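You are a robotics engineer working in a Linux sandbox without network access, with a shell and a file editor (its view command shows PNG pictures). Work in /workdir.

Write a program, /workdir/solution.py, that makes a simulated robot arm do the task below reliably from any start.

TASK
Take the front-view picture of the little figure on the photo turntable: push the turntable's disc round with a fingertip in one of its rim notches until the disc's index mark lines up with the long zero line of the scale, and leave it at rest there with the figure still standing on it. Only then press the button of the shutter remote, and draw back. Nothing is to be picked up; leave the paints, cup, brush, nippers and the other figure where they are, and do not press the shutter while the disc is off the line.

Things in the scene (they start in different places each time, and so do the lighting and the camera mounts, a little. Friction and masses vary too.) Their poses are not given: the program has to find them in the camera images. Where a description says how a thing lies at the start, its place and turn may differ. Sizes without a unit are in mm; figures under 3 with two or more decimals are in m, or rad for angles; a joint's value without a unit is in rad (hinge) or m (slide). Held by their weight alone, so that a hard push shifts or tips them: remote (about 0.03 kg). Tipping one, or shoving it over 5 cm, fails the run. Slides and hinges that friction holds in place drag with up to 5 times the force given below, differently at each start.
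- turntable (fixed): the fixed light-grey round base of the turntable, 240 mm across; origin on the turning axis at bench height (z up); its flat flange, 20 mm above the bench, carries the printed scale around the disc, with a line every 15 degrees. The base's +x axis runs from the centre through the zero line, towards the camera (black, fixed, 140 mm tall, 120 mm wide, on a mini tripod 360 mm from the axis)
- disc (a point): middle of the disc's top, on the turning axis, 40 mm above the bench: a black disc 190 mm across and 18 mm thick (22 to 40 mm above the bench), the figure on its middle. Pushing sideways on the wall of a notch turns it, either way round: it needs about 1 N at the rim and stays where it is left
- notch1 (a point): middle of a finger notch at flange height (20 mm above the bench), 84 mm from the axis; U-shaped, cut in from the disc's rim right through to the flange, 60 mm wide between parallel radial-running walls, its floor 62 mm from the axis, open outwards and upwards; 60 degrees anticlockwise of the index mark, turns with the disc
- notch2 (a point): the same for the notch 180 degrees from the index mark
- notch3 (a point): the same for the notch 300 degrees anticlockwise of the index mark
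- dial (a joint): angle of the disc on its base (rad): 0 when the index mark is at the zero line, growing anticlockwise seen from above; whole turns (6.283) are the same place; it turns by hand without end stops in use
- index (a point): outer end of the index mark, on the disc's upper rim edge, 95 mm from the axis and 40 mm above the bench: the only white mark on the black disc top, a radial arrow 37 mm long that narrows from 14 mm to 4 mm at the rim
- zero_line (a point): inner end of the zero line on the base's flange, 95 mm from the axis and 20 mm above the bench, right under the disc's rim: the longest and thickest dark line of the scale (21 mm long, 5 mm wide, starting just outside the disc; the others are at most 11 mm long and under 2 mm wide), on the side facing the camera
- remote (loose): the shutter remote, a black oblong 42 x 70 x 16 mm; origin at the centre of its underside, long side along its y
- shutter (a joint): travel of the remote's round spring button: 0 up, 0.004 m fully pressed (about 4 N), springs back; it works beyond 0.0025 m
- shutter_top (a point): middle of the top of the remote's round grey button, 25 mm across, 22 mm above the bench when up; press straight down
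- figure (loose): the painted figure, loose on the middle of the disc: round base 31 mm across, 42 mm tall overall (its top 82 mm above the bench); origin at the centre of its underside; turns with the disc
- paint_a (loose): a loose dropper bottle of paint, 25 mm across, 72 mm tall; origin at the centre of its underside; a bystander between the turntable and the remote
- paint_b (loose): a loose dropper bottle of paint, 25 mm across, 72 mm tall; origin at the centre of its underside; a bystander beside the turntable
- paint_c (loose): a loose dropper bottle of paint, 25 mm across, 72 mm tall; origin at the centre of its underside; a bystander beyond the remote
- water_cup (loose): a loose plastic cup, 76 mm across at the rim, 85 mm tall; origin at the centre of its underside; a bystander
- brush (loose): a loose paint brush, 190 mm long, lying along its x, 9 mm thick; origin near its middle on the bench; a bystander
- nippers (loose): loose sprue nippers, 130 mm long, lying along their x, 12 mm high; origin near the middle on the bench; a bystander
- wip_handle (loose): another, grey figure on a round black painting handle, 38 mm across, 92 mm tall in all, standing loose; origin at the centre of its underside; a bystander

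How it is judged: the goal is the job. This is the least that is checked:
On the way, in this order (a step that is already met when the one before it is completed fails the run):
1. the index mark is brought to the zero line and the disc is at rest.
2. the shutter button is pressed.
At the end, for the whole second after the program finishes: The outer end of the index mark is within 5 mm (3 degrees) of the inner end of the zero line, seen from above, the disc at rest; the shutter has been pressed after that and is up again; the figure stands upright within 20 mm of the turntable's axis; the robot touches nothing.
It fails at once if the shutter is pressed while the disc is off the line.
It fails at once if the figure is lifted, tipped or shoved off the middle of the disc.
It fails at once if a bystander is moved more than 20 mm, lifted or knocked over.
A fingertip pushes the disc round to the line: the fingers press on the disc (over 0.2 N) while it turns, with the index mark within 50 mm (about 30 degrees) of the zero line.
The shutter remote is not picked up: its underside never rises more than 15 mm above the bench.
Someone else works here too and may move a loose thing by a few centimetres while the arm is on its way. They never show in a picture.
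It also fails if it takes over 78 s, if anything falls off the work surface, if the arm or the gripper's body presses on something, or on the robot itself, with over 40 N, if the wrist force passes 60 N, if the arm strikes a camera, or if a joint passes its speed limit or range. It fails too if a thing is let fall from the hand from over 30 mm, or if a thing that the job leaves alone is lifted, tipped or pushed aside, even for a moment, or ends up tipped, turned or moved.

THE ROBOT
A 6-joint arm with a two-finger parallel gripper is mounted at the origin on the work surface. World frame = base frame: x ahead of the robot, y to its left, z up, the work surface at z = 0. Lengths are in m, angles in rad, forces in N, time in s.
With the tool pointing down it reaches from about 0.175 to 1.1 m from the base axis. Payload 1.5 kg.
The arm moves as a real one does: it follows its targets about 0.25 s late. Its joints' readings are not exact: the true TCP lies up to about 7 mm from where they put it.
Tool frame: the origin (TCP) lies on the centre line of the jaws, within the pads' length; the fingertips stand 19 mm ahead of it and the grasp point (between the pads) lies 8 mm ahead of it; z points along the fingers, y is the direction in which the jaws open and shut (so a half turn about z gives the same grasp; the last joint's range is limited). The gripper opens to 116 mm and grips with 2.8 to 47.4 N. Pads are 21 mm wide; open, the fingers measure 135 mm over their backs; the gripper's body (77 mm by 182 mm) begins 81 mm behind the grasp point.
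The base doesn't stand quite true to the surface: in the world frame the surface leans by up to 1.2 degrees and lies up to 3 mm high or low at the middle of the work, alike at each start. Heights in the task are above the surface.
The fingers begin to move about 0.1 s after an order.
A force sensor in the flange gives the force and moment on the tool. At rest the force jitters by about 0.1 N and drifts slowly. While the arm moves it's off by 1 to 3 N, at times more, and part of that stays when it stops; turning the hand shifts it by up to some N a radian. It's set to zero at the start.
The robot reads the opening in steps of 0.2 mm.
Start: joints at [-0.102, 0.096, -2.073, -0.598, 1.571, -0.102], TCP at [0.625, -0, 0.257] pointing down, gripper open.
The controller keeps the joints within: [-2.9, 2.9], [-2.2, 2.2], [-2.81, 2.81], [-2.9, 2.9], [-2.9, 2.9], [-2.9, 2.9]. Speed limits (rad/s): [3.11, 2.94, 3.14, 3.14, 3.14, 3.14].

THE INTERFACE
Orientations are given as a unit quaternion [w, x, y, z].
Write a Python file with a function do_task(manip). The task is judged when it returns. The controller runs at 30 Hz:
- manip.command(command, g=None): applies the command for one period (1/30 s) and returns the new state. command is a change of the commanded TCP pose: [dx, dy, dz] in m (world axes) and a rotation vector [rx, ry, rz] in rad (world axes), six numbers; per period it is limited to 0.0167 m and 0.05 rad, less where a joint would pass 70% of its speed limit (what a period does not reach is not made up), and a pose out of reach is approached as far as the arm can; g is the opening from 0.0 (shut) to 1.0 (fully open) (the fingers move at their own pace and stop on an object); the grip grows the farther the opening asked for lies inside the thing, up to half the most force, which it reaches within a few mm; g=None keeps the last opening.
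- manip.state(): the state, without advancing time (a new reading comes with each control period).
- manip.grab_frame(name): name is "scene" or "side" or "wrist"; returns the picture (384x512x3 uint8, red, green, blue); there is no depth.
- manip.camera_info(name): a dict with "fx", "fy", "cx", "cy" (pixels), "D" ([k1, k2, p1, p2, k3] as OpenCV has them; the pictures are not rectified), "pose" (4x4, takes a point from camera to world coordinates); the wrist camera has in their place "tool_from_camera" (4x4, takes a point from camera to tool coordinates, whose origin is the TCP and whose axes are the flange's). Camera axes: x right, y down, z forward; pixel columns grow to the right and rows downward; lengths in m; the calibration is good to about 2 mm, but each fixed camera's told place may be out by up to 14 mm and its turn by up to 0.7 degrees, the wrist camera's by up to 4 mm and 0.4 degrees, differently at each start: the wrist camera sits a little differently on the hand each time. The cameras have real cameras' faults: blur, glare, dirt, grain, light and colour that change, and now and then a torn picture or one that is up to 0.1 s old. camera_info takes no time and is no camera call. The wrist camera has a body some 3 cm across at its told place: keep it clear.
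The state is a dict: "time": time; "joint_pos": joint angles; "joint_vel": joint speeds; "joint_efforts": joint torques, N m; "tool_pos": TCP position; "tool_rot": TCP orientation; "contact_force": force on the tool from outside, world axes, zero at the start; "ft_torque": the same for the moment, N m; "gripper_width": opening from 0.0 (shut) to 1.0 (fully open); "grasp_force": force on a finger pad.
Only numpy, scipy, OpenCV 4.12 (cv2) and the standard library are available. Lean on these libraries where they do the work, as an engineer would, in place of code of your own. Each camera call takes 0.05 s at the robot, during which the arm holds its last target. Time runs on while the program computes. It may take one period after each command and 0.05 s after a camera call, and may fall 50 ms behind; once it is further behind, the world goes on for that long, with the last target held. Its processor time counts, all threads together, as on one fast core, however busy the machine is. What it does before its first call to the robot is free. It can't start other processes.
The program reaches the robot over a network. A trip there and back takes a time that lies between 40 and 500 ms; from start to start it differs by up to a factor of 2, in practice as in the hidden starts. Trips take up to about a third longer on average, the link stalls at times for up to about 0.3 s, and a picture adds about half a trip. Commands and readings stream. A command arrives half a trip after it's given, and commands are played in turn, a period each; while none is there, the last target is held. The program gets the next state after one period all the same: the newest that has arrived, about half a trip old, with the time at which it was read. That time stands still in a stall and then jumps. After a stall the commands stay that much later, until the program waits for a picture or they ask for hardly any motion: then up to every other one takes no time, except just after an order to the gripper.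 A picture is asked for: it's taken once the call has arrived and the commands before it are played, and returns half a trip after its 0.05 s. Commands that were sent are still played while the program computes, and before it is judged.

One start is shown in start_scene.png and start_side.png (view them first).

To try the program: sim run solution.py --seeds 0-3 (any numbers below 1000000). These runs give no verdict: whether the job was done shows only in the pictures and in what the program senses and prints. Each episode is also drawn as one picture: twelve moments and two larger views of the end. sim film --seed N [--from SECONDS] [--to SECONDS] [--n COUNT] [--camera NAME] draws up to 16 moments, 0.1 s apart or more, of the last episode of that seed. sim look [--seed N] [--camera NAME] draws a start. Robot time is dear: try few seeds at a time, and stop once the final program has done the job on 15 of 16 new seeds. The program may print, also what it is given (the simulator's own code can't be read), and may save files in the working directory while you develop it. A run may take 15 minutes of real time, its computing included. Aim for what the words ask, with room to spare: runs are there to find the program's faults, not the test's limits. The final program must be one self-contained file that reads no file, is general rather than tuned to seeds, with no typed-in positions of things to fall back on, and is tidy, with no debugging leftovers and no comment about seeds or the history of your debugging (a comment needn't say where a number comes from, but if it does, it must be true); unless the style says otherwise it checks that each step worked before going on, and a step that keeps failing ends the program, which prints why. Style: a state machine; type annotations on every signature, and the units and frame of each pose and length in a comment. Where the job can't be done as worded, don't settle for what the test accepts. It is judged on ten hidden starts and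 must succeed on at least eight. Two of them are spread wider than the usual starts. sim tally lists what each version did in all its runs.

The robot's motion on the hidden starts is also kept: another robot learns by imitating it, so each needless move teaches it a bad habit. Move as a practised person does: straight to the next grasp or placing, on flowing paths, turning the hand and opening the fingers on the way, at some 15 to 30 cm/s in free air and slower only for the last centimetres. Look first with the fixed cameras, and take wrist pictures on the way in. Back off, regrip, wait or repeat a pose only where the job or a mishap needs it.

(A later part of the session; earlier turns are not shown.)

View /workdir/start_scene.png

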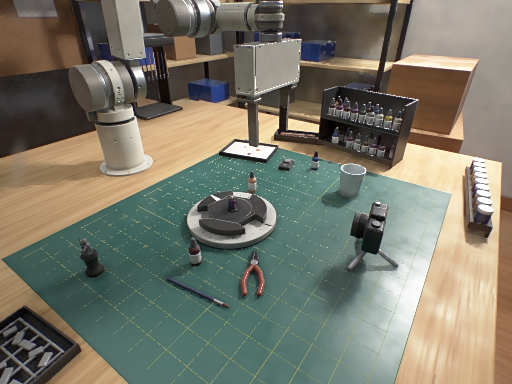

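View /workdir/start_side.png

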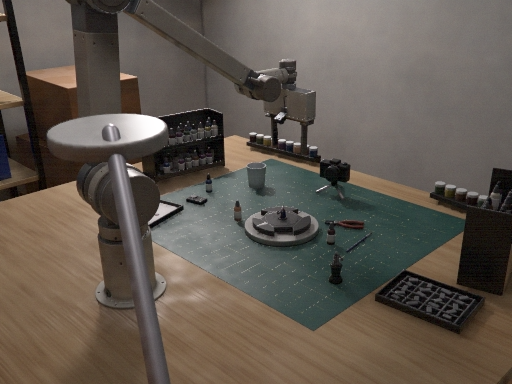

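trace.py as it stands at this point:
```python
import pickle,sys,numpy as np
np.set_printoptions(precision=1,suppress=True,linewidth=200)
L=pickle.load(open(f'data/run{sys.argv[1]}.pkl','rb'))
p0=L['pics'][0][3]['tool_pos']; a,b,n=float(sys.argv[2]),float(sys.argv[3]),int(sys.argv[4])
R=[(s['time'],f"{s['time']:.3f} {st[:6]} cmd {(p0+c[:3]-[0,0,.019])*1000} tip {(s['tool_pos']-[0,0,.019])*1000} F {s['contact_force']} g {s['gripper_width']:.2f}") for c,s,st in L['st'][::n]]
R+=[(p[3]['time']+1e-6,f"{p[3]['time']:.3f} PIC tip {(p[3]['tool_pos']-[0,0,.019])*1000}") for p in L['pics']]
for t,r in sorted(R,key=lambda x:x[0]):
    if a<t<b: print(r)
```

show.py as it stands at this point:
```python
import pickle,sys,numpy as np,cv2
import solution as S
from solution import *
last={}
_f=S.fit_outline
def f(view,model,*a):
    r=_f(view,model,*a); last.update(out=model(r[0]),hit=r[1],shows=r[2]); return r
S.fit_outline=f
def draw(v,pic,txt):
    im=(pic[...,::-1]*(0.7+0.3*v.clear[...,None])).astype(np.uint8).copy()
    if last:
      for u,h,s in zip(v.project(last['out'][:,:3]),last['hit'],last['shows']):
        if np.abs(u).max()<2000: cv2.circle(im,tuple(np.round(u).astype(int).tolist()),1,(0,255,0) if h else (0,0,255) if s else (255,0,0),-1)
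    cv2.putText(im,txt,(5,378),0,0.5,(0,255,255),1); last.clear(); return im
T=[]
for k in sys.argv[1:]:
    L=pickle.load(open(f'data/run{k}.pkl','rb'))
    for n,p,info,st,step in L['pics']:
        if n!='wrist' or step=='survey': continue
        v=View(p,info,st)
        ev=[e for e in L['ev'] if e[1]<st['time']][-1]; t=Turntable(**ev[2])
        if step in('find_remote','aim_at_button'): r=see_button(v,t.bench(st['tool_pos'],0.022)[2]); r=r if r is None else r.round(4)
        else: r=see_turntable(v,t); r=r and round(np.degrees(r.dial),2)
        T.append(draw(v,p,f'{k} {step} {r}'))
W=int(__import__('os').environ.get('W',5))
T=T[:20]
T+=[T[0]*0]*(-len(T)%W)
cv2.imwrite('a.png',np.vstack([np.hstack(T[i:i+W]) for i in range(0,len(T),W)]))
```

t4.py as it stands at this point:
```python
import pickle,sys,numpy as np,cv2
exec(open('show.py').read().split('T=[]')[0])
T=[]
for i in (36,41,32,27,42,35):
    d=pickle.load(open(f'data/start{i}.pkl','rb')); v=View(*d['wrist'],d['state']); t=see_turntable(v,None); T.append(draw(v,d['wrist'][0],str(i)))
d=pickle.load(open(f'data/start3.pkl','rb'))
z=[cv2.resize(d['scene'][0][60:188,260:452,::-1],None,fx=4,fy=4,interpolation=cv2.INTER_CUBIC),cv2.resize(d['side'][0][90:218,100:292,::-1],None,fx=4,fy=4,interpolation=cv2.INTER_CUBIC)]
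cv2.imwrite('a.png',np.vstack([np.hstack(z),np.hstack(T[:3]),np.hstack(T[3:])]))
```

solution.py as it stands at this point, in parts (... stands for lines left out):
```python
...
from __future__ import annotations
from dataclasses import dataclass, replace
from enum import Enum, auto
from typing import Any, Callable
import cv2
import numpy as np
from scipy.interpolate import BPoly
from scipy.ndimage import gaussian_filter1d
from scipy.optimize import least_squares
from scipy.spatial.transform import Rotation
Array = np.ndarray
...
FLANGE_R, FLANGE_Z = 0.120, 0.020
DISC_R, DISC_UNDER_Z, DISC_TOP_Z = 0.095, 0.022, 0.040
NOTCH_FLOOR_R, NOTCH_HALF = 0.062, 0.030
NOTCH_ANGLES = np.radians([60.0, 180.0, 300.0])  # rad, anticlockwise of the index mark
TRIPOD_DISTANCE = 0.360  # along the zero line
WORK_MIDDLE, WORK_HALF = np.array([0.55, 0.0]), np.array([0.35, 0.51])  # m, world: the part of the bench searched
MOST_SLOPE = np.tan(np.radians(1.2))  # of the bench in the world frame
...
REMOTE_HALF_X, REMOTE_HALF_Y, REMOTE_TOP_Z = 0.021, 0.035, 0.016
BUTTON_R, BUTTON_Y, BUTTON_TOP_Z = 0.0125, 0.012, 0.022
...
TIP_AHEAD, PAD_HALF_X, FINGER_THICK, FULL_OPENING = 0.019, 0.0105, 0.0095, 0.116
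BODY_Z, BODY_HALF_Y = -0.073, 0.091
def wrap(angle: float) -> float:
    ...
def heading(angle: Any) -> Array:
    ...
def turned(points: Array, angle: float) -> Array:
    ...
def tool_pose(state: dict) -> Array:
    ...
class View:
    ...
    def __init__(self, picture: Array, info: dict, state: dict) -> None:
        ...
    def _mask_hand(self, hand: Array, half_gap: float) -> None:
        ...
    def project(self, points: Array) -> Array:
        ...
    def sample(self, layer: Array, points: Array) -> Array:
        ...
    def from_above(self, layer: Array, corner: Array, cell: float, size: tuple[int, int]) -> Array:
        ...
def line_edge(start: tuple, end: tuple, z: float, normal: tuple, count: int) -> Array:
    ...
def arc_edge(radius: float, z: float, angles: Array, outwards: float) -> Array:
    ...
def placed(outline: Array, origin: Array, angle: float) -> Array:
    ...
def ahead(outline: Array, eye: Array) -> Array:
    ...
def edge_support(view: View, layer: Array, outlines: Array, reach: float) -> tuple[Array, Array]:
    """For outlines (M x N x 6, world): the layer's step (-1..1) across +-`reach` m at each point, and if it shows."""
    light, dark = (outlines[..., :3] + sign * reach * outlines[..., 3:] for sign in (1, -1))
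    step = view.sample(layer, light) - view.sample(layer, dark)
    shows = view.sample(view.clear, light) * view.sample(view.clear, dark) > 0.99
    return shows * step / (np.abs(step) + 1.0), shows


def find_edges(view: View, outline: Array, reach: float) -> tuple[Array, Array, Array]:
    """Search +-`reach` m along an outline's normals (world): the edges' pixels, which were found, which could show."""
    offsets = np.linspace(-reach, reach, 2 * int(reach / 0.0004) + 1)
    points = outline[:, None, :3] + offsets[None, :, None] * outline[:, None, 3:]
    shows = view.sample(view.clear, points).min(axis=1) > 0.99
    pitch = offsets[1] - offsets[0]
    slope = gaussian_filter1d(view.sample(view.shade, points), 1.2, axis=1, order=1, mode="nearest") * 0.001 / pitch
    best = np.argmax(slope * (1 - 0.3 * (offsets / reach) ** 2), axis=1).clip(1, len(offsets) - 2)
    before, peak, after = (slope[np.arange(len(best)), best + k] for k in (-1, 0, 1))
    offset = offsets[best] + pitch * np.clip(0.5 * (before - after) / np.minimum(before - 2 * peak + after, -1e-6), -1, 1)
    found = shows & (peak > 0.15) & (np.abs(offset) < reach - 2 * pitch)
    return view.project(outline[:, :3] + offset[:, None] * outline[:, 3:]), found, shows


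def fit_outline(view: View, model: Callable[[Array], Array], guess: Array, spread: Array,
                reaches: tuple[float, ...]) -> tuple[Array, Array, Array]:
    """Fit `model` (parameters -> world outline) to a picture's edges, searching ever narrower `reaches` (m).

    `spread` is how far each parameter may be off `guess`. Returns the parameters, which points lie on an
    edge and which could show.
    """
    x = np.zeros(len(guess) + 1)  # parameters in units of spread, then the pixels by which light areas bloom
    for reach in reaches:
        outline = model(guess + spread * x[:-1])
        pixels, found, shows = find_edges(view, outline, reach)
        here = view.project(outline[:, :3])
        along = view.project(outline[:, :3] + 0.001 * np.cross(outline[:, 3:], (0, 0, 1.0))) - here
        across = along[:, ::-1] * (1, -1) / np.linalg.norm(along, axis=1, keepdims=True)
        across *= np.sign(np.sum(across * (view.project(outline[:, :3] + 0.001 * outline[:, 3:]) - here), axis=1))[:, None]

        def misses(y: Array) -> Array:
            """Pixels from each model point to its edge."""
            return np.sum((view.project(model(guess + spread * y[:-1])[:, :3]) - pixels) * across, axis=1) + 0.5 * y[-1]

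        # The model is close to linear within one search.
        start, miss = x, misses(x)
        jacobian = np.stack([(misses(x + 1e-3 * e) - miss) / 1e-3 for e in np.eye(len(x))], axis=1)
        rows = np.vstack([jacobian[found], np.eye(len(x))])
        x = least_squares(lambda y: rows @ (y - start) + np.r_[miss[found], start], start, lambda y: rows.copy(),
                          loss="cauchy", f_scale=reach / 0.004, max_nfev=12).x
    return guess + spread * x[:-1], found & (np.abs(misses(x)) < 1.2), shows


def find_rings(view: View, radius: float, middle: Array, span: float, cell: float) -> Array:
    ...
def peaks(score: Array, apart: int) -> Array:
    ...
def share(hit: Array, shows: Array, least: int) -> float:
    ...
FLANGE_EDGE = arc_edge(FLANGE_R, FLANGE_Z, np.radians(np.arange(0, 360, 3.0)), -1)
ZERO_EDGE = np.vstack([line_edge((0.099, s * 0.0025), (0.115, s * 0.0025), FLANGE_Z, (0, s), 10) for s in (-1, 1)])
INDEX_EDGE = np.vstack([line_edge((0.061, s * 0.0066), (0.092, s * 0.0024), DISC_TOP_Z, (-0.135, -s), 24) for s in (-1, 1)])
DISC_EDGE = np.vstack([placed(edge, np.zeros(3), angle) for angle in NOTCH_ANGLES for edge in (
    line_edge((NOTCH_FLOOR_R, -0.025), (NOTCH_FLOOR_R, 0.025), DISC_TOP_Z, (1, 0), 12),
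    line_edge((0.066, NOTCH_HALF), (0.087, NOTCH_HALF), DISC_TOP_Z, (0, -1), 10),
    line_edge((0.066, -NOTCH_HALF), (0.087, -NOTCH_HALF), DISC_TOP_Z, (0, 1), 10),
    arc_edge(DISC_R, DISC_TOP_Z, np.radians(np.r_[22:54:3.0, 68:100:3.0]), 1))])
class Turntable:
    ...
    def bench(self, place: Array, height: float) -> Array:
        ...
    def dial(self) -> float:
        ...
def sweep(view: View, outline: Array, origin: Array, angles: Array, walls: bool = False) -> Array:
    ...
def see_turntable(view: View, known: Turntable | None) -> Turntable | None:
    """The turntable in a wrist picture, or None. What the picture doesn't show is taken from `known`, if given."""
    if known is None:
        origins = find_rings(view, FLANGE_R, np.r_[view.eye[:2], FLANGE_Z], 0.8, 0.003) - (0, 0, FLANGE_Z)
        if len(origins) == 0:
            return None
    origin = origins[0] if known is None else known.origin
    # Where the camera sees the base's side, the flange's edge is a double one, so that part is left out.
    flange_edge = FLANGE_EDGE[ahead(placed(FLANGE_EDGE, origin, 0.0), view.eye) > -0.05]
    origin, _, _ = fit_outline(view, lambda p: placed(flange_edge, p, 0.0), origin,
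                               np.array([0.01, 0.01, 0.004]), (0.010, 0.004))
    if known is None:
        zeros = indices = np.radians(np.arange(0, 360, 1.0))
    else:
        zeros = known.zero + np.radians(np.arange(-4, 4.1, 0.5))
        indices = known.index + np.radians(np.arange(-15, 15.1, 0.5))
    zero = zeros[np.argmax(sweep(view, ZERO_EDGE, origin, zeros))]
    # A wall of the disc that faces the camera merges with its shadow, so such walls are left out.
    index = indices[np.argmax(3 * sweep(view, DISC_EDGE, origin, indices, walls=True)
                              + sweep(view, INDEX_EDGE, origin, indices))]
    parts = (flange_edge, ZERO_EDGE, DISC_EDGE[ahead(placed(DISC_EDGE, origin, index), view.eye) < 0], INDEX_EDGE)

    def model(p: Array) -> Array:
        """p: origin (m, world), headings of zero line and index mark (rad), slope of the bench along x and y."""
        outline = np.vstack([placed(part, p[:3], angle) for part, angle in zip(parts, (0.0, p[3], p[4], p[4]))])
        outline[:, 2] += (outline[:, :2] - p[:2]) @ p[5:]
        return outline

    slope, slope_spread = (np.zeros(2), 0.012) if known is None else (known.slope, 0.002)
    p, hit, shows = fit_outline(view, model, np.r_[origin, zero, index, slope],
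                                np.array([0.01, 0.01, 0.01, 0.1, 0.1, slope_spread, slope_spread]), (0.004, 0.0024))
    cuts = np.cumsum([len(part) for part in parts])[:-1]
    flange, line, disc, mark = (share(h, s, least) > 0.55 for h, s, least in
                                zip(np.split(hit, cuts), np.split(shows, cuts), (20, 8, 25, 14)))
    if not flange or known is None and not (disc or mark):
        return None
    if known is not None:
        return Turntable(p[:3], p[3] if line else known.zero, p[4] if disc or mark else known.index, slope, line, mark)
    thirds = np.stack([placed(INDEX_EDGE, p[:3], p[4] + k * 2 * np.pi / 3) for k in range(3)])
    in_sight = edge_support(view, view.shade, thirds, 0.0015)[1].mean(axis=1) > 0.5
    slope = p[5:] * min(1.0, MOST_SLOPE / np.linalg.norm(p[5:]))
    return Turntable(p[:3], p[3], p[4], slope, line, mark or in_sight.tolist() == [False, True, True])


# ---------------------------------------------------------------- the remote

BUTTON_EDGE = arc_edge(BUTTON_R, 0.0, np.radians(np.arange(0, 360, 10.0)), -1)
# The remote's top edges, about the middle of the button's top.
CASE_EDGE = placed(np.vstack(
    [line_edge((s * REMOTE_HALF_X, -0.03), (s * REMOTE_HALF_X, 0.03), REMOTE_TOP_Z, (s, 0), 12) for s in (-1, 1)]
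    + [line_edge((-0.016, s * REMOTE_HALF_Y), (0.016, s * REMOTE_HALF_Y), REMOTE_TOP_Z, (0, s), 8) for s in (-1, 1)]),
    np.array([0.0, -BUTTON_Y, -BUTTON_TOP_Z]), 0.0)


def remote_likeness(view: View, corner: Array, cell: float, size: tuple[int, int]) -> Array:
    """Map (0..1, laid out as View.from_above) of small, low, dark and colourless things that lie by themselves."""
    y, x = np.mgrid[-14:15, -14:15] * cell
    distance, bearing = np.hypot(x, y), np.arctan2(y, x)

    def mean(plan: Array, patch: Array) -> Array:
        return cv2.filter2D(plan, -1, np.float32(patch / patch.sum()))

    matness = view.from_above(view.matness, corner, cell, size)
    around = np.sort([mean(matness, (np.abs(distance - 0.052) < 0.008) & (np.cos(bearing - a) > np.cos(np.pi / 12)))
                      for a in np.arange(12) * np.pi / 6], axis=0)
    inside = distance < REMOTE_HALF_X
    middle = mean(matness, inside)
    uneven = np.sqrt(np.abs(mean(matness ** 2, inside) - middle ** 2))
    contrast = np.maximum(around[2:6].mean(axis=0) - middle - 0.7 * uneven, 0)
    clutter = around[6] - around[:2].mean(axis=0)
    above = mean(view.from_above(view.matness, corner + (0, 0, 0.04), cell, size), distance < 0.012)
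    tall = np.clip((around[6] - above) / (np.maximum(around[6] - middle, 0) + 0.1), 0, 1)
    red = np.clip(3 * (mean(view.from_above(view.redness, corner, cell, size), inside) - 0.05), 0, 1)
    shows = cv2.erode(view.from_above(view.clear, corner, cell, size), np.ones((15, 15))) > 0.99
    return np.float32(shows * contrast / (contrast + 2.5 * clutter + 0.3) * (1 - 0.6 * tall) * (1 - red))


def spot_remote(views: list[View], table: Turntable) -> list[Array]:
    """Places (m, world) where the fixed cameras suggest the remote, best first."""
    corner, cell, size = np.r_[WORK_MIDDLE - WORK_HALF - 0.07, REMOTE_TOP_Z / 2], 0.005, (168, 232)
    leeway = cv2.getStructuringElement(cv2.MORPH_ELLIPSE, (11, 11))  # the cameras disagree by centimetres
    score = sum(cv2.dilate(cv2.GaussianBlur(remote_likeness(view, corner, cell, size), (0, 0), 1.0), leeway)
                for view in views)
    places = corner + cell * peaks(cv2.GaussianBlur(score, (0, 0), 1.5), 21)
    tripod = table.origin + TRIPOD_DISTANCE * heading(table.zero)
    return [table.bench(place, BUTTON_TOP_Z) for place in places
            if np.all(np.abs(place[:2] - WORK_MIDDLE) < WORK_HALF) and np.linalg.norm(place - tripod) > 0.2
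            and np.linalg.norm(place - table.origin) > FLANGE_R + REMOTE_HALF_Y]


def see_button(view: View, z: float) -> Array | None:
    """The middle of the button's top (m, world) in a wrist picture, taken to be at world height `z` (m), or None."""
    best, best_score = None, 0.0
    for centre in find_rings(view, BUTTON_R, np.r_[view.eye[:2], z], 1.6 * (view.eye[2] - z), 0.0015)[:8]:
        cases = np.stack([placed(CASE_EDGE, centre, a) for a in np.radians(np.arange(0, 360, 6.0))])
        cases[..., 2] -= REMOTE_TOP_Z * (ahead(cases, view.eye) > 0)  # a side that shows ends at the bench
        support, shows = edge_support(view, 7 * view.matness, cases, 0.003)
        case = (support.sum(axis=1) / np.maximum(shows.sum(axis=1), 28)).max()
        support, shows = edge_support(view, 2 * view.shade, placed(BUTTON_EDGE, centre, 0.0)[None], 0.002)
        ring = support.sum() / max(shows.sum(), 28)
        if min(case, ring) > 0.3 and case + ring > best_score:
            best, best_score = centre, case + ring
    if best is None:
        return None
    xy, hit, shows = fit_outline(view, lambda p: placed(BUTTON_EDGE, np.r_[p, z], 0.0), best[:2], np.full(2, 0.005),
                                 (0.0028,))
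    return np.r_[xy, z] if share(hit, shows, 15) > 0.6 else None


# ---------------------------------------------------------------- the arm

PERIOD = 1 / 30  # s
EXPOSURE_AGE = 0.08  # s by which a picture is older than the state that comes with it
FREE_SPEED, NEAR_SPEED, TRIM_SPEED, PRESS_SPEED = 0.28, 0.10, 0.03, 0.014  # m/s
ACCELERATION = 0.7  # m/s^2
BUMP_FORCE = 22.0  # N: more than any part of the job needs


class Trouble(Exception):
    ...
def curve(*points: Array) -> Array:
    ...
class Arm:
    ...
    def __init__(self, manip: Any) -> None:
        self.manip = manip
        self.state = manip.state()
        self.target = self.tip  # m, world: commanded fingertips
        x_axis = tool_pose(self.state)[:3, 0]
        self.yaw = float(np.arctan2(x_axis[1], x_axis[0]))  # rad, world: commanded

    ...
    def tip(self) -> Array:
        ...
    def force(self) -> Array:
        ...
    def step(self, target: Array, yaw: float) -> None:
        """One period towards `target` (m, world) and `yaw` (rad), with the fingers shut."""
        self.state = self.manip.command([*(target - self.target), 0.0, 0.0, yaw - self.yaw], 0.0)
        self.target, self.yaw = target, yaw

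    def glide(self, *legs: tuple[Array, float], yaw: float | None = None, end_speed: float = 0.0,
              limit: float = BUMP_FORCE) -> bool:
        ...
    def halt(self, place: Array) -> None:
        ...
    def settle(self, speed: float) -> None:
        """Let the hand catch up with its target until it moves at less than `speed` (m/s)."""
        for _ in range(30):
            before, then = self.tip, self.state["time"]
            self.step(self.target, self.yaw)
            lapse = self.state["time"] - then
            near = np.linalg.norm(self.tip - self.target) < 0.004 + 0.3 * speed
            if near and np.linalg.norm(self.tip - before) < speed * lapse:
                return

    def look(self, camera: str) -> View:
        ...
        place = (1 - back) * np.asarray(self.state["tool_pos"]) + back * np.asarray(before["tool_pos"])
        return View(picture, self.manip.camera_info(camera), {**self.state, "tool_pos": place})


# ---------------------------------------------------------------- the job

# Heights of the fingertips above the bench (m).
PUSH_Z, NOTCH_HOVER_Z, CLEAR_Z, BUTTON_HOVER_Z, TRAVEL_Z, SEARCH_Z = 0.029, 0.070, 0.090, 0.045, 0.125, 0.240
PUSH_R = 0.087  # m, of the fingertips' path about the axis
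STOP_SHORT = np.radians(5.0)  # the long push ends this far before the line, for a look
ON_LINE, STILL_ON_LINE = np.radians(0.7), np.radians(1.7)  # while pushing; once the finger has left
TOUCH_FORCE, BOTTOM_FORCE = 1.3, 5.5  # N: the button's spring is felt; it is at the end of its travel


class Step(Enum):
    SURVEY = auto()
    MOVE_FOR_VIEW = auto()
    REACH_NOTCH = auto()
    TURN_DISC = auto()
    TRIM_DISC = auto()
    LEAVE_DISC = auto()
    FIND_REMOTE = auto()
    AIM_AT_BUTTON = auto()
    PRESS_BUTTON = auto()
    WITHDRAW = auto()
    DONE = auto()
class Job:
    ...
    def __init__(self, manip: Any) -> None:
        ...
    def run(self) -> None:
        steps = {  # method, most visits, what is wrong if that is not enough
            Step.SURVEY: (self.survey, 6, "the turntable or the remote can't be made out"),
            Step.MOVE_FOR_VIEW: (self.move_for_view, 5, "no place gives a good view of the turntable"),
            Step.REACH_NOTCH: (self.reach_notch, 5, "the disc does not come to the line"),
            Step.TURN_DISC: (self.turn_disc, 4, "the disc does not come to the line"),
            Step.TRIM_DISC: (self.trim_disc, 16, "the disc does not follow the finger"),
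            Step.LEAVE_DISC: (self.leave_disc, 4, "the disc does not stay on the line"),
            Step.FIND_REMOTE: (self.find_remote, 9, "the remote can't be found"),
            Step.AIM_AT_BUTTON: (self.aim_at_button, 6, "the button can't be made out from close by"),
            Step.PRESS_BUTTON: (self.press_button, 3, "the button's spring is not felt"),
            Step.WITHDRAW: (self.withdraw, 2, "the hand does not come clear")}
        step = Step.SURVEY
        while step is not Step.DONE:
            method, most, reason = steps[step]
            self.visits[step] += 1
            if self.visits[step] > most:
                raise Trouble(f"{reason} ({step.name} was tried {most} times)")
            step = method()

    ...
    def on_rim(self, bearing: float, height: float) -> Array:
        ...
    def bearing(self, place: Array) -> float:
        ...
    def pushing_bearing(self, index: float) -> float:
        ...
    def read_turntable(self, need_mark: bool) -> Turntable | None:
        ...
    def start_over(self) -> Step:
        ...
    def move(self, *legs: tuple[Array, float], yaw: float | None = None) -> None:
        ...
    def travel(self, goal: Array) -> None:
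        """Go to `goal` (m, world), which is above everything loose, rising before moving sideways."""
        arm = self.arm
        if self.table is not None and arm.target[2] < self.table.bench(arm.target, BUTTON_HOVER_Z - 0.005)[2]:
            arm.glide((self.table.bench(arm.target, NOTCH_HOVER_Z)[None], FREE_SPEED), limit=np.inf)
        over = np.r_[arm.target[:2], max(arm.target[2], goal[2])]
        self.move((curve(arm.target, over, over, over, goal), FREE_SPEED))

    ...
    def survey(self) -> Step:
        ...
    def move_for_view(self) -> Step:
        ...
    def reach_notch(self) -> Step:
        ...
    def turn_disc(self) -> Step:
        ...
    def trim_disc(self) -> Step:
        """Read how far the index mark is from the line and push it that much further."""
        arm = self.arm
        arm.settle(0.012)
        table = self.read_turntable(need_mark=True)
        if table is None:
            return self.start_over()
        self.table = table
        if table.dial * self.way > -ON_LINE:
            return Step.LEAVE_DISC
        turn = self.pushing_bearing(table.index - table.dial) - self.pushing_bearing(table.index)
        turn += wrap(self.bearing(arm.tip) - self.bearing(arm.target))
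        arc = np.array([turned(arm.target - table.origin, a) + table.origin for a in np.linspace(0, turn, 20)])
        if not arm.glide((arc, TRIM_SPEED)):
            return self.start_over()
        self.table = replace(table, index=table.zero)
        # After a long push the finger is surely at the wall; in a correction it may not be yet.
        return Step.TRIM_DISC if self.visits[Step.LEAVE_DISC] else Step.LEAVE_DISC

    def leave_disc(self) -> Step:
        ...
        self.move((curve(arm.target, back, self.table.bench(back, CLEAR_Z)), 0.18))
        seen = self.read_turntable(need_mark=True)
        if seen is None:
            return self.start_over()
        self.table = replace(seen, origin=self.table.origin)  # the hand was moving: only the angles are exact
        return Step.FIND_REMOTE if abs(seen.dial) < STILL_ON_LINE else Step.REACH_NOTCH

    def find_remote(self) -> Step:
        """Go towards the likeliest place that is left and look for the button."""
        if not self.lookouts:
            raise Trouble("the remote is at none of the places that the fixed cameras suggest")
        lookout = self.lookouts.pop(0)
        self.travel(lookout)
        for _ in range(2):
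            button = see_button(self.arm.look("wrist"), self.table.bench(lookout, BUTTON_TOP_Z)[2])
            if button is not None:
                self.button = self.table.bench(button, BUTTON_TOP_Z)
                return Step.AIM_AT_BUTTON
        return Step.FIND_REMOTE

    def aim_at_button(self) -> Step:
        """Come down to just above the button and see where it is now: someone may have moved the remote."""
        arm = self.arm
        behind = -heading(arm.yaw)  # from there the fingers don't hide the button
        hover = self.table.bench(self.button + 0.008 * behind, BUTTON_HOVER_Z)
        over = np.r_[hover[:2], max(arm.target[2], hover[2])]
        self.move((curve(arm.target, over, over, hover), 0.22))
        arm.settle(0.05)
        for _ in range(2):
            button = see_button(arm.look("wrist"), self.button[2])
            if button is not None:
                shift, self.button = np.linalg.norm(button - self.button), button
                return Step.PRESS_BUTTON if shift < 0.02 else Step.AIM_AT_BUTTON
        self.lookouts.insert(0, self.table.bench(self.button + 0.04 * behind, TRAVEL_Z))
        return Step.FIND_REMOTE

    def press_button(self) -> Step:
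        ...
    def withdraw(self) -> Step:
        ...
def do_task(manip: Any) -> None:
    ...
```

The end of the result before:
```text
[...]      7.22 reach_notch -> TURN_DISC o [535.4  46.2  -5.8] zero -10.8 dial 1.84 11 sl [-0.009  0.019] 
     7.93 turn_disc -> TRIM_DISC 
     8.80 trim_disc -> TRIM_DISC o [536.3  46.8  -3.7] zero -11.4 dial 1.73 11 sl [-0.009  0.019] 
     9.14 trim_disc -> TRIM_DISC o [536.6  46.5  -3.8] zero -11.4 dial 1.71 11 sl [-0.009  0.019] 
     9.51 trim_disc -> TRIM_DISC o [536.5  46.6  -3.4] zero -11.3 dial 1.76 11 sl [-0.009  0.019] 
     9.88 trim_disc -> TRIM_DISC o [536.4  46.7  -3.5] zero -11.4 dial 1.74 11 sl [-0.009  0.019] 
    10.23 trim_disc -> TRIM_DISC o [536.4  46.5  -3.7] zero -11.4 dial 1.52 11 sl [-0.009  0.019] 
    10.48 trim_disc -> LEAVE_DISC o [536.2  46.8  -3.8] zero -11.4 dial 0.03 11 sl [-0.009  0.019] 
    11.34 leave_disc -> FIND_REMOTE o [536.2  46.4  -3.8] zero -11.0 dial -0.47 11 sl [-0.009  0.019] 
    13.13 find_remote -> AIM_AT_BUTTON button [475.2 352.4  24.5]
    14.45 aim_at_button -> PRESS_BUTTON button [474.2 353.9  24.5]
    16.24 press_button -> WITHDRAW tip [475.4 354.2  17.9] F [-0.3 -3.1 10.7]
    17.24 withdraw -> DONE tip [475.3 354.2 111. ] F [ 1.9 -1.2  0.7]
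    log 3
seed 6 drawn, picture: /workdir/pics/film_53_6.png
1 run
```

```bash
cd /workdir; sed -i "s/if n!='wrist' or step=='survey': continue/if n!='wrist' or step=='survey' or step[:4] not in __import__('os').environ.get('S','reac trim leav find aim_'): continue/" show.py; S="find aim_" W=4 python3 show.py 0 1 2 3; python3 trace.py 3 4 6.8 2
```

View /workdir/a.png

```text
4.042 turn_d cmd [586.7 116.8  26.2] tip [554.2 130.4  27.4] F [-4.5 -8.3  1.8] g 0.00
4.108 turn_d cmd [591.9 112.8  26.1] tip [559.9 129.   27.2] F [-5.3 -8.1  2.1] g 0.00
4.167 turn_d cmd [596.7 108.4  26. ] tip [564.9 127.3  27. ] F [-5.3 -7.1  1.7] g 0.00
4.242 turn_d cmd [599.9 105.1  25.9] tip [571.3 124.7  26.8] F [-5.3 -6.3  2. ] g 0.00
4.300 turn_d cmd [600.9 104.   25.9] tip [576.2 122.2  26.6] F [-6.  -6.   2.3] g 0.00
4.367 trim_d cmd [600.9 104.   25.9] tip [581.7 119.   26.4] F [-5.8 -4.6  1.8] g 0.00
4.425 trim_d cmd [600.9 104.   25.9] tip [586.1 116.   26.2] F [-6.8 -4.6  2.2] g 0.00
4.500 trim_d cmd [600.9 104.   25.9] tip [591.1 112.3  26.1] F [-6.2 -4.2  1.4] g 0.00
4.567 trim_d cmd [600.9 104.   25.9] tip [594.1 109.7  25.8] F [-8.1 -4.6  3.7] g 0.00
4.642 trim_d cmd [600.9 104.   25.9] tip [596.3 107.7  25.7] F [-7.7 -3.5  2.9] g 0.00
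4.692 trim_d cmd [600.9 104.   25.9] tip [597.2 106.9  25.6] F [-8.5 -4.   3.3] g 0.00
4.767 trim_d cmd [600.9 104.   25.9] tip [598.1 106.2  25.6] F [-7.8 -3.8  2.5] g 0.00
5.000 PIC tip [599.  105.3  25.5]
5.033 trim_d cmd [601.2 103.7  25.9] tip [599.  105.4  25.5] F [-7.7 -3.1  2.2] g 0.00
5.100 trim_d cmd [602.4 102.2  25.9] tip [599.1 105.3  25.5] F [-8.4 -3.4  2.1] g 0.00
5.167 trim_d cmd [603.7 100.7  25.9] tip [599.2 105.3  25.5] F [-8.4 -3.5  2.4] g 0.00
5.233 trim_d cmd [604.9  99.2  25.9] tip [599.2 105.2  25.5] F [-8.7 -3.4  2.2] g 0.00
5.300 trim_d cmd [605.6  98.2  25.9] tip [599.5 104.9  25.5] F [-8.8 -3.4  2.9] g 0.00
5.367 leave_ cmd [605.6  98.2  25.9] tip [600.  104.2  25.4] F [-8.  -2.5  2.3] g 0.00
5.433 leave_ cmd [605.6  98.2  25.9] tip [600.8 103.3  25.4] F [-8.9 -3.2  2.8] g 0.00
5.500 leave_ cmd [605.6  98.2  25.9] tip [601.7 102.2  25.4] F [-8.3 -3.1  2.5] g 0.00
5.567 leave_ cmd [605.6  98.2  25.9] tip [602.4 101.3  25.3] F [-7.9 -3.2  2. ] g 0.00
5.642 leave_ cmd [605.6  98.2  25.9] tip [602.9 100.6  25.3] F [-8.7 -2.9  2.4] g 0.00
5.708 leave_ cmd [605.6  98.2  25.9] tip [603.2 100.2  25.2] F [-8.8 -3.1  2.6] g 0.00
5.767 leave_ cmd [604.9  99.1  26.4] tip [603.3 100.   25.2] F [-9.  -3.1  3. ] g 0.00
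5.833 leave_ cmd [603.6 100.6  30.1] tip [603.4  99.8  25.2] F [-8.  -2.7  1.9] g 0.00
5.900 leave_ cmd [602.7 101.8  37. ] tip [603.5  99.8  25.3] F [-8.1 -2.6  1.3] g 0.00
5.958 leave_ cmd [602.1 102.6  46.8] tip [603.5  99.8  25.3] F [-8.  -2.6  1.5] g 0.00
6.033 leave_ cmd [601.6 103.2  58.2] tip [603.4  99.9  25.2] F [-4.4 -1.1  2.3] g 0.00
6.100 leave_ cmd [601.4 103.4  69.2] tip [603.2 100.   26. ] F [ 0.8 -0.6 -1.3] g 0.00
6.175 leave_ cmd [601.3 103.5  77.6] tip [603.3 100.   30.8] F [ 1.6 -1.3 -1.6] g 0.00
6.233 leave_ cmd [601.3 103.5  83.2] tip [603.7 100.1  37.8] F [ 1.5 -1.   0.1] g 0.00
6.300 leave_ cmd [601.3 103.5  86.1] tip [604.5 100.1  48.1] F [ 1.8 -1.4 -0.3] g 0.00
6.558 PIC tip [604.2 102.5  80.5]
6.583 reach_ cmd [601.1 103.8  86.4] tip [604.  102.7  81.8] F [ 2.  -1.6  0.1] g 0.00
6.650 reach_ cmd [599.3 105.7  86.2] tip [603.4 103.   84.1] F [ 1.7 -1.7 -0.4] g 0.00
6.717 reach_ cmd [595.8 109.3  84.4] tip [602.9 103.2  85.2] F [ 2.  -1.4 -0.1] g 0.00
6.783 reach_ cmd [592.4 112.9  78.5] tip [602.5 103.4  85.7] F [ 2.  -1.2 -0.1] g 0.00
```

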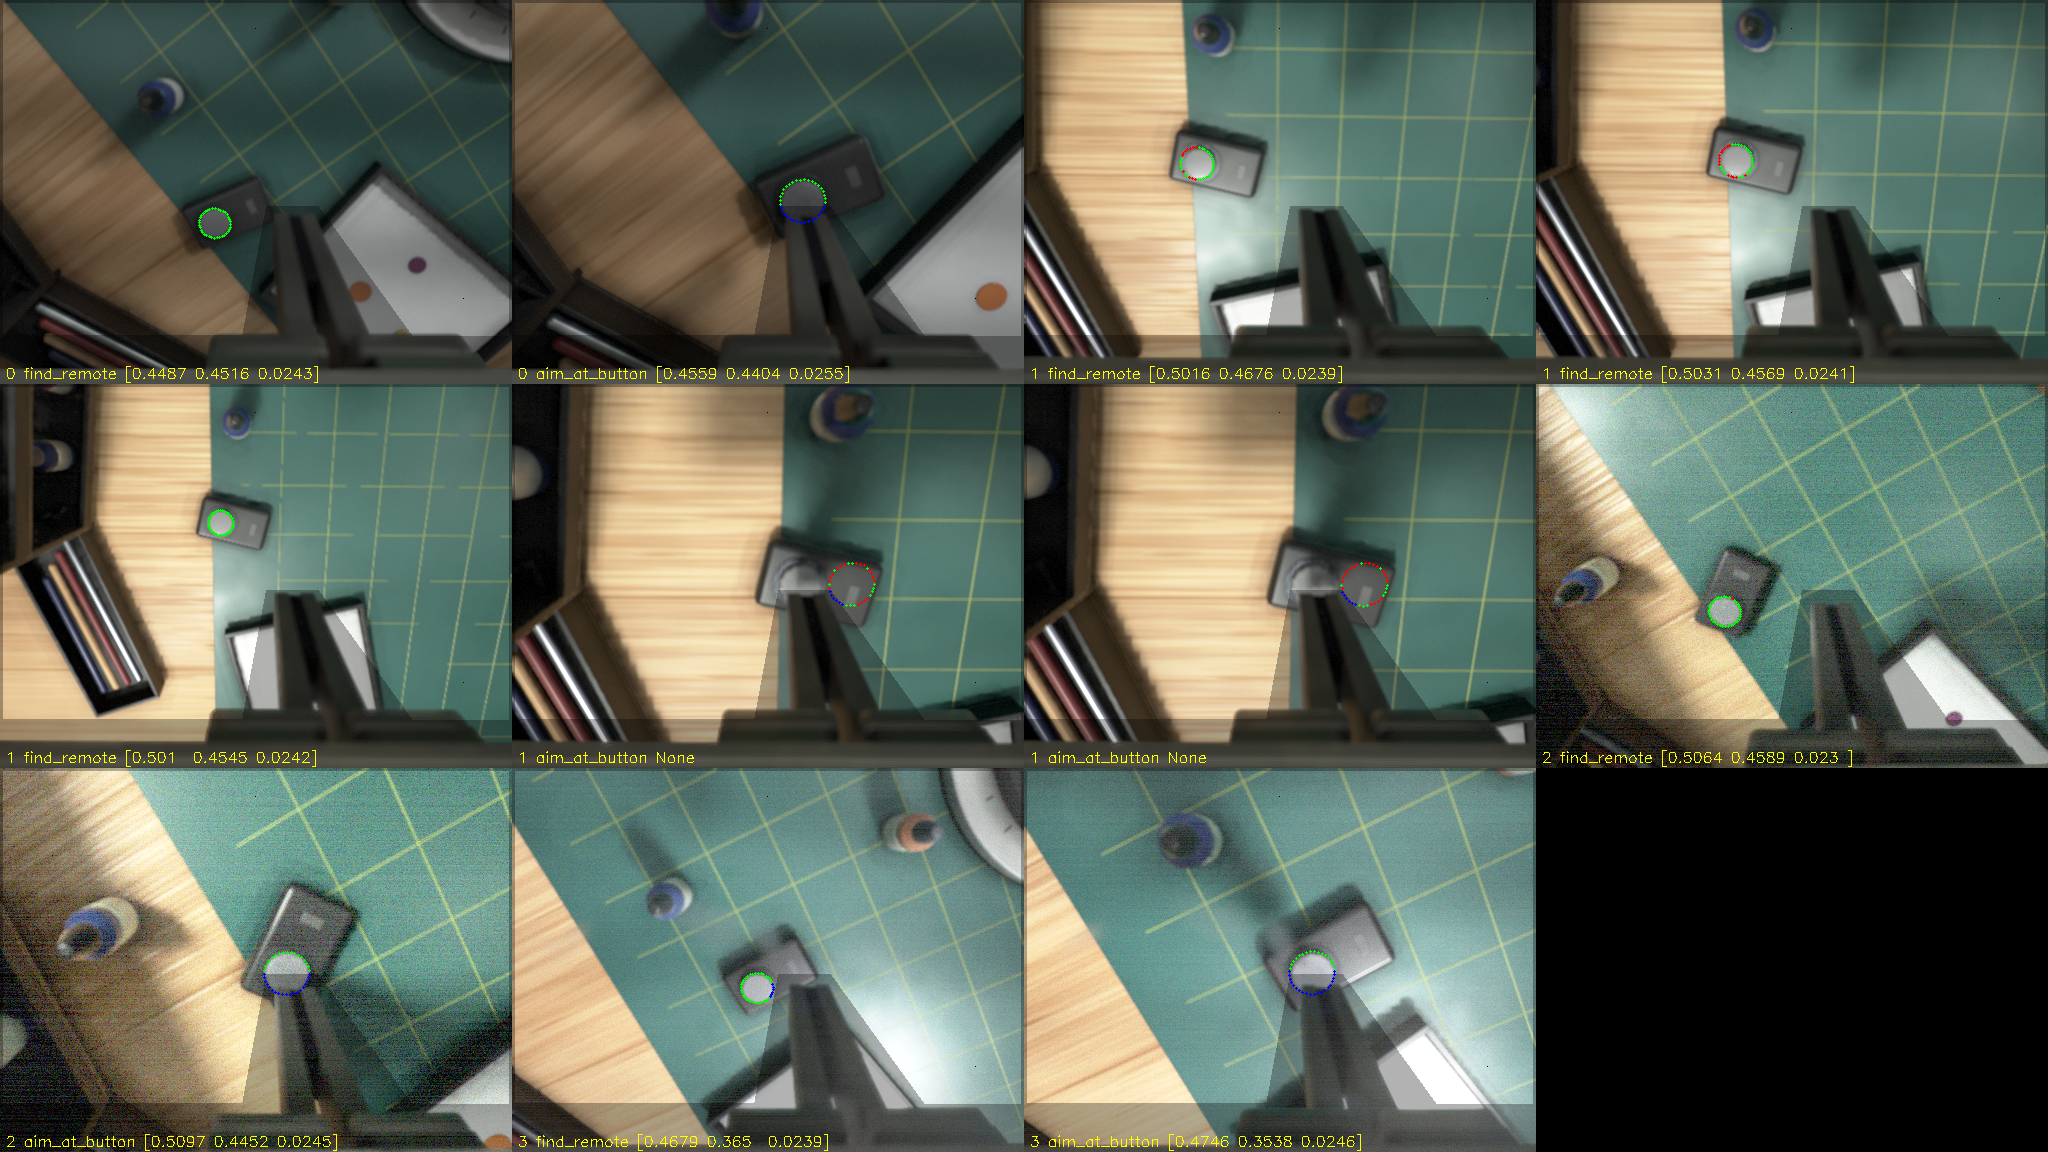

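```bash
cd /workdir; python3 - <<'E'
s=open('solution.py').read()
def rep(a,b):
    global s
    assert s.count(a)>=1,a
    s=s.replace(a,b)
rep("def find_edges(view: View, outline","def find_edges(view: View, layer: Array, outline")
rep("gaussian_filter1d(view.sample(view.shade, points)","gaussian_filter1d(view.sample(layer, points)")
rep("def fit_outline(view: View, model: Callable[[Array], Array], guess: Array, spread: Array,\n","def fit_outline(view: View, layer: Array, model: Callable[[Array], Array], guess: Array, spread: Array,\n")
rep("to a picture's edges","to a layer's edges")
rep("find_edges(view, outline, reach)","find_edges(view, layer, outline, reach)")
rep("fit_outline(view, lambda p: placed(flange_edge","fit_outline(view, view.shade, lambda p: placed(flange_edge")
rep("fit_outline(view, model, np.r_[origin","fit_outline(view, view.shade, model, np.r_[origin")
a=s.index("def see_button"); b=s.index("# ---------------------------------------------------------------- the arm")
s=s[:a]+'''def see_button(view: View, near: Array, within: float) -> Array | None:
    """Middle of the button's top (m, world) in a wrist picture, level with `near` (m, world) and `within` m of it."""
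    layer = 5 * view.matness

    def model(p: Array) -> Array:
        """p: the button's x and y (m, world) and the remote's turn (rad)."""
        outline = placed(REMOTE_EDGE, np.r_[p[:2], near[2]], p[2])
        outline[:, 2] -= REMOTE_TOP_Z * (ON_CASE & (ahead(outline, view.eye) > 0))  # a side that shows ends at the bench
        return outline

    guesses = []
    for centre in [near, *find_rings(view, BUTTON_R, near, 2 * (within + 2 * BUTTON_R), 0.0015)[:10]]:
        poses = [np.r_[centre[:2], turn] for turn in np.radians(np.arange(0, 360, 10.0))]
        support = edge_support(view, layer, np.stack([model(p) for p in poses]), 0.003)[0].mean(axis=1)
        guesses.append((support.max(), poses[np.argmax(support)]))
    best, best_score = None, 0.0
    for _, guess in sorted(guesses, key=lambda pair: -pair[0])[:4]:
        p, _, _ = fit_outline(view, layer, model, guess, np.array([0.005, 0.005, 0.15]), (0.005, 0.0028))
        support, shows = edge_support(view, layer, model(p)[None], 0.002)
        ring, *sides = (s.sum() / max(v.sum(), 0.5 * len(v))
                        for s, v in zip(np.split(support[0], REMOTE_CUTS), np.split(shows[0], REMOTE_CUTS)))
        place = np.r_[p[:2], near[2]]
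        DBG.append((place, ring, np.sort(sides), model(p)))
        fits = ring > 0.2 and np.mean(sides) > 0.4 and sorted(sides)[1] > 0.3
        if fits and in_work_area(place) and np.linalg.norm(place - near) < within and ring + np.mean(sides) > best_score:
            best, best_score = place, ring + np.mean(sides)
    return best
DBG=[]

'''+s[b:]
a=s.index("BUTTON_EDGE = "); b=s.index("def remote_likeness")
s=s[:a]+'''# The button's rim and the four top edges of the case, about the middle of the button's top.
REMOTE_PARTS = [arc_edge(BUTTON_R, 0.0, np.radians(np.arange(0, 360, 10.0)), -1)] + [
    placed(edge, np.array([0.0, -BUTTON_Y, -BUTTON_TOP_Z]), 0.0) for s in (-1, 1) for edge in (
        line_edge((s * REMOTE_HALF_X, -0.03), (s * REMOTE_HALF_X, 0.03), REMOTE_TOP_Z, (s, 0), 14),
        line_edge((-0.016, s * REMOTE_HALF_Y), (0.016, s * REMOTE_HALF_Y), REMOTE_TOP_Z, (0, s), 10))]
REMOTE_EDGE = np.vstack(REMOTE_PARTS)
REMOTE_CUTS = np.cumsum([len(part) for part in REMOTE_PARTS])[:-1]
ON_CASE = np.arange(len(REMOTE_EDGE)) >= REMOTE_CUTS[0]


def in_work_area(place: Array) -> bool:
    """Whether `place` (m, world) is on the part of the bench that is searched."""
    return bool(np.all(np.abs(place[:2] - WORK_MIDDLE) < WORK_HALF))


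'''+s[b:]
rep("if np.all(np.abs(place[:2] - WORK_MIDDLE) < WORK_HALF) and np.linalg.norm(place - tripod)","if in_work_area(place) and np.linalg.norm(place - tripod)")
rep("""see_button(self.arm.look("wrist"), self.table.bench(lookout, BUTTON_TOP_Z)[2])""","""see_button(self.arm.look("wrist"), self.table.bench(lookout, BUTTON_TOP_Z), lookout[2] + 0.05)""")
rep("""see_button(arm.look("wrist"), self.button[2])""","""see_button(arm.look("wrist"), self.button, 0.07)""")
rep("0.008 * behind","0.016 * behind")
rep("0.090, 0.045, 0.125","0.090, 0.055, 0.125")
rep("BUTTON_HOVER_Z - 0.005","BUTTON_HOVER_Z - 0.010")
rep("        turn += wrap(self.bearing(arm.tip) - self.bearing(arm.target))\n","")
a=s.index("        for _ in range(30):\n            before, then"); b=s.index("    def look(")
s=s[:a]+'''        for _ in range(40):
            before, then = self.tip, self.state["time"]
            self.step(self.target, self.yaw)
            caught_up = self.state["time"] > self.moved_at + RESPONSE_TIME
            if caught_up and np.linalg.norm(self.tip - before) < speed * (self.state["time"] - then):
                return

'''+s[b:]
rep("""        self.target, self.yaw = target, yaw
""","""        if np.any(target != self.target):
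            self.moved_at = self.state["time"]
        self.target, self.yaw = target, yaw
""")
rep("""        x_axis = tool_pose""","""        self.moved_at = -np.inf  # s: when the target last changed
        x_axis = tool_pose""")
rep("EXPOSURE_AGE = 0.08","RESPONSE_TIME = 0.32  # s before a command shows in the readings\nEXPOSURE_AGE = 0.08")
open('solution.py','w').write(s)
E
cat > t5.py <<'E'
import pickle,glob,time,sys
import solution as S
from solution import *
np.set_printoptions(precision=2,suppress=True,linewidth=200)
T=[]
def go(name,pic,v,near,within,show):
    S.DBG.clear(); t0=time.process_time(); r=see_button(v,near,within); dt=time.process_time()-t0
    c=sorted(S.DBG,key=lambda d:-d[1]-d[2].mean())
    u=[c[0]]+[d for d in c if np.linalg.norm(d[0]-c[0][0])>0.004][:1]
    if show or r is not None or c[0][1]+c[0][2].mean()>0.7:
        print(name,'OK ' if r is not None else '-- ','%.2f'%dt,*[f'{(d[0][:2]*1000).round()} r {d[1]:.2f} {d[2]}' for d in u])
        im=pic[...,::-1].copy()
        for q in v.project(c[0][3][:,:3]): cv2.circle(im,tuple(np.round(q).astype(int).tolist()),1,(0,255,0) if r is not None else (0,0,255),-1)
        x,y=np.clip(v.project(c[0][0]).astype(int),(100,100),(412,284)); im=im[y-100:y+100,x-100:x+100].copy()
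        cv2.putText(im,name,(2,12),0,0.45,(0,255,255)); T.append(im)
if 's' in sys.argv:
  for i in range(44):
    d=pickle.load(open(f'data/start{i}.pkl','rb')); v=View(*d['wrist'],d['state'])
    go(f's{i}',d['wrist'][0],v,np.array([0.58,0,0.018]),0.35,False)
for k in range(len(glob.glob('data/run*'))):
    L=pickle.load(open(f'data/run{k}.pkl','rb'))
    for n,p,info,st,step in L['pics']:
        if step in('find_remote','aim_at_button'):
            ev=[e for e in L['ev'] if e[1]<st['time']][-1]; t=Turntable(**ev[2]); v=View(p,info,st)
            if step[0]=='f': go(f'{k}f',p,v,t.bench(st['tool_pos'],0.022),st['tool_pos'][2]+0.04,True)
            else: go(f'{k}a',p,v,ev[3],0.07,True)
T+=[T[0]*0]*(-len(T)%10)
cv2.imwrite('a.png',np.vstack([np.hstack(T[i:i+10]) for i in range(0,len(T),10)]))
E
python3 t5.py s
```

View /workdir/a.png

```text
s5 OK  0.06 [501. 242.] r 0.64 [0.37 0.57 0.61 0.75] [617. -61.] r 0.55 [0.09 0.13 0.15 0.55]
s6 OK  0.06 [ 658. -134.] r 0.33 [0.25 0.42 0.48 0.62] [571. 152.] r 0.39 [-0.02  0.    0.23  0.47]
s8 OK  0.06 [ 724. -123.] r 0.50 [0.48 0.52 0.6  0.63] [664.  -1.] r 0.50 [-0.01  0.04  0.17  0.55]
s9 --  0.06 [630. -13.] r 0.57 [-0.02  0.13  0.22  0.26] [622.  15.] r 0.48 [-0.03  0.04  0.15  0.31]
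s11 OK  0.06 [721. -83.] r 0.49 [0.31 0.56 0.63 0.69] [673.  51.] r 0.44 [0.02 0.12 0.32 0.38]
s13 --  0.07 [563. 247.] r 0.41 [0.14 0.21 0.31 0.58] [ 654. -140.] r 0.53 [0.04 0.06 0.1  0.53]
s16 --  0.06 [655.  67.] r 0.55 [0.01 0.13 0.37 0.42] [653.  40.] r 0.37 [-0.01  0.01  0.42  0.49]
s17 --  0.07 [ 659. -114.] r 0.48 [0.09 0.13 0.14 0.57] [662. -87.] r 0.46 [0.02 0.21 0.23 0.29]
s19 OK  0.07 [538. 275.] r 0.74 [0.46 0.5  0.67 0.69] [702.  85.] r 0.40 [0.16 0.24 0.29 0.41]
s20 OK  0.07 [625. 277.] r 0.74 [0.   0.64 0.73 0.78] [592. 105.] r 0.45 [-0.01  0.11  0.46  0.55]
s23 OK  0.07 [632. 268.] r 0.74 [0.   0.67 0.69 0.77] [713. 188.] r 0.39 [0.07 0.1  0.23 0.29]
s33 --  0.06 [669. -35.] r 0.48 [-0.01  0.25  0.26  0.39] [664. -63.] r 0.50 [0.02 0.05 0.15 0.49]
s35 OK  0.06 [546. 207.] r 0.72 [0.32 0.54 0.6  0.62] [ 712. -133.] r 0.49 [-0.1   0.08  0.29  0.52]
s43 --  0.06 [665. -57.] r 0.59 [-0.01  0.16  0.19  0.26] [649. -34.] r 0.40 [-0.04  0.02  0.45  0.48]
0f OK  0.05 [449. 452.] r 0.79 [0.38 0.57 0.62 0.71] [391. 333.] r 0.42 [0.1  0.16 0.21 0.32]
0a OK  0.04 [455. 442.] r 0.76 [0.24 0.56 0.74 0.74] [416. 405.] r 0.29 [-0.05  0.05  0.33  0.75]
1f OK  0.05 [502. 468.] r 0.50 [0.57 0.59 0.6  0.68] [372. 440.] r 0.48 [0.   0.06 0.48 0.49]
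1f OK  0.05 [502. 456.] r 0.55 [0.45 0.57 0.74 0.76] [373. 432.] r 0.72 [0.   0.   0.47 0.61]
1f OK  0.05 [501. 454.] r 0.62 [0.51 0.61 0.72 0.73] [480. 602.] r 0.48 [0.19 0.28 0.49 0.79]
1a OK  0.04 [502. 454.] r 0.60 [0.07 0.43 0.58 0.81] [505. 428.] r 0.38 [-0.03  0.39  0.52  0.62]
1a OK  0.04 [502. 454.] r 0.57 [0.07 0.47 0.58 0.81] [505. 429.] r 0.40 [-0.04  0.4   0.54  0.61]
2f OK  0.05 [507. 459.] r 0.75 [0.38 0.46 0.52 0.71] [521. 429.] r 0.32 [0.05 0.28 0.36 0.41]
2a OK  0.04 [509. 445.] r 0.75 [0.39 0.66 0.68 0.81] [583. 511.] r 0.46 [0.02 0.02 0.16 0.32]
3f OK  0.05 [468. 365.] r 0.70 [0.4  0.47 0.69 0.72] [480. 334.] r 0.27 [0.22 0.23 0.28 0.44]
3a OK  0.04 [474. 355.] r 0.68 [0.38 0.38 0.66 0.78] [485. 324.] r 0.28 [-0.19  0.17  0.19  0.5 ]
```

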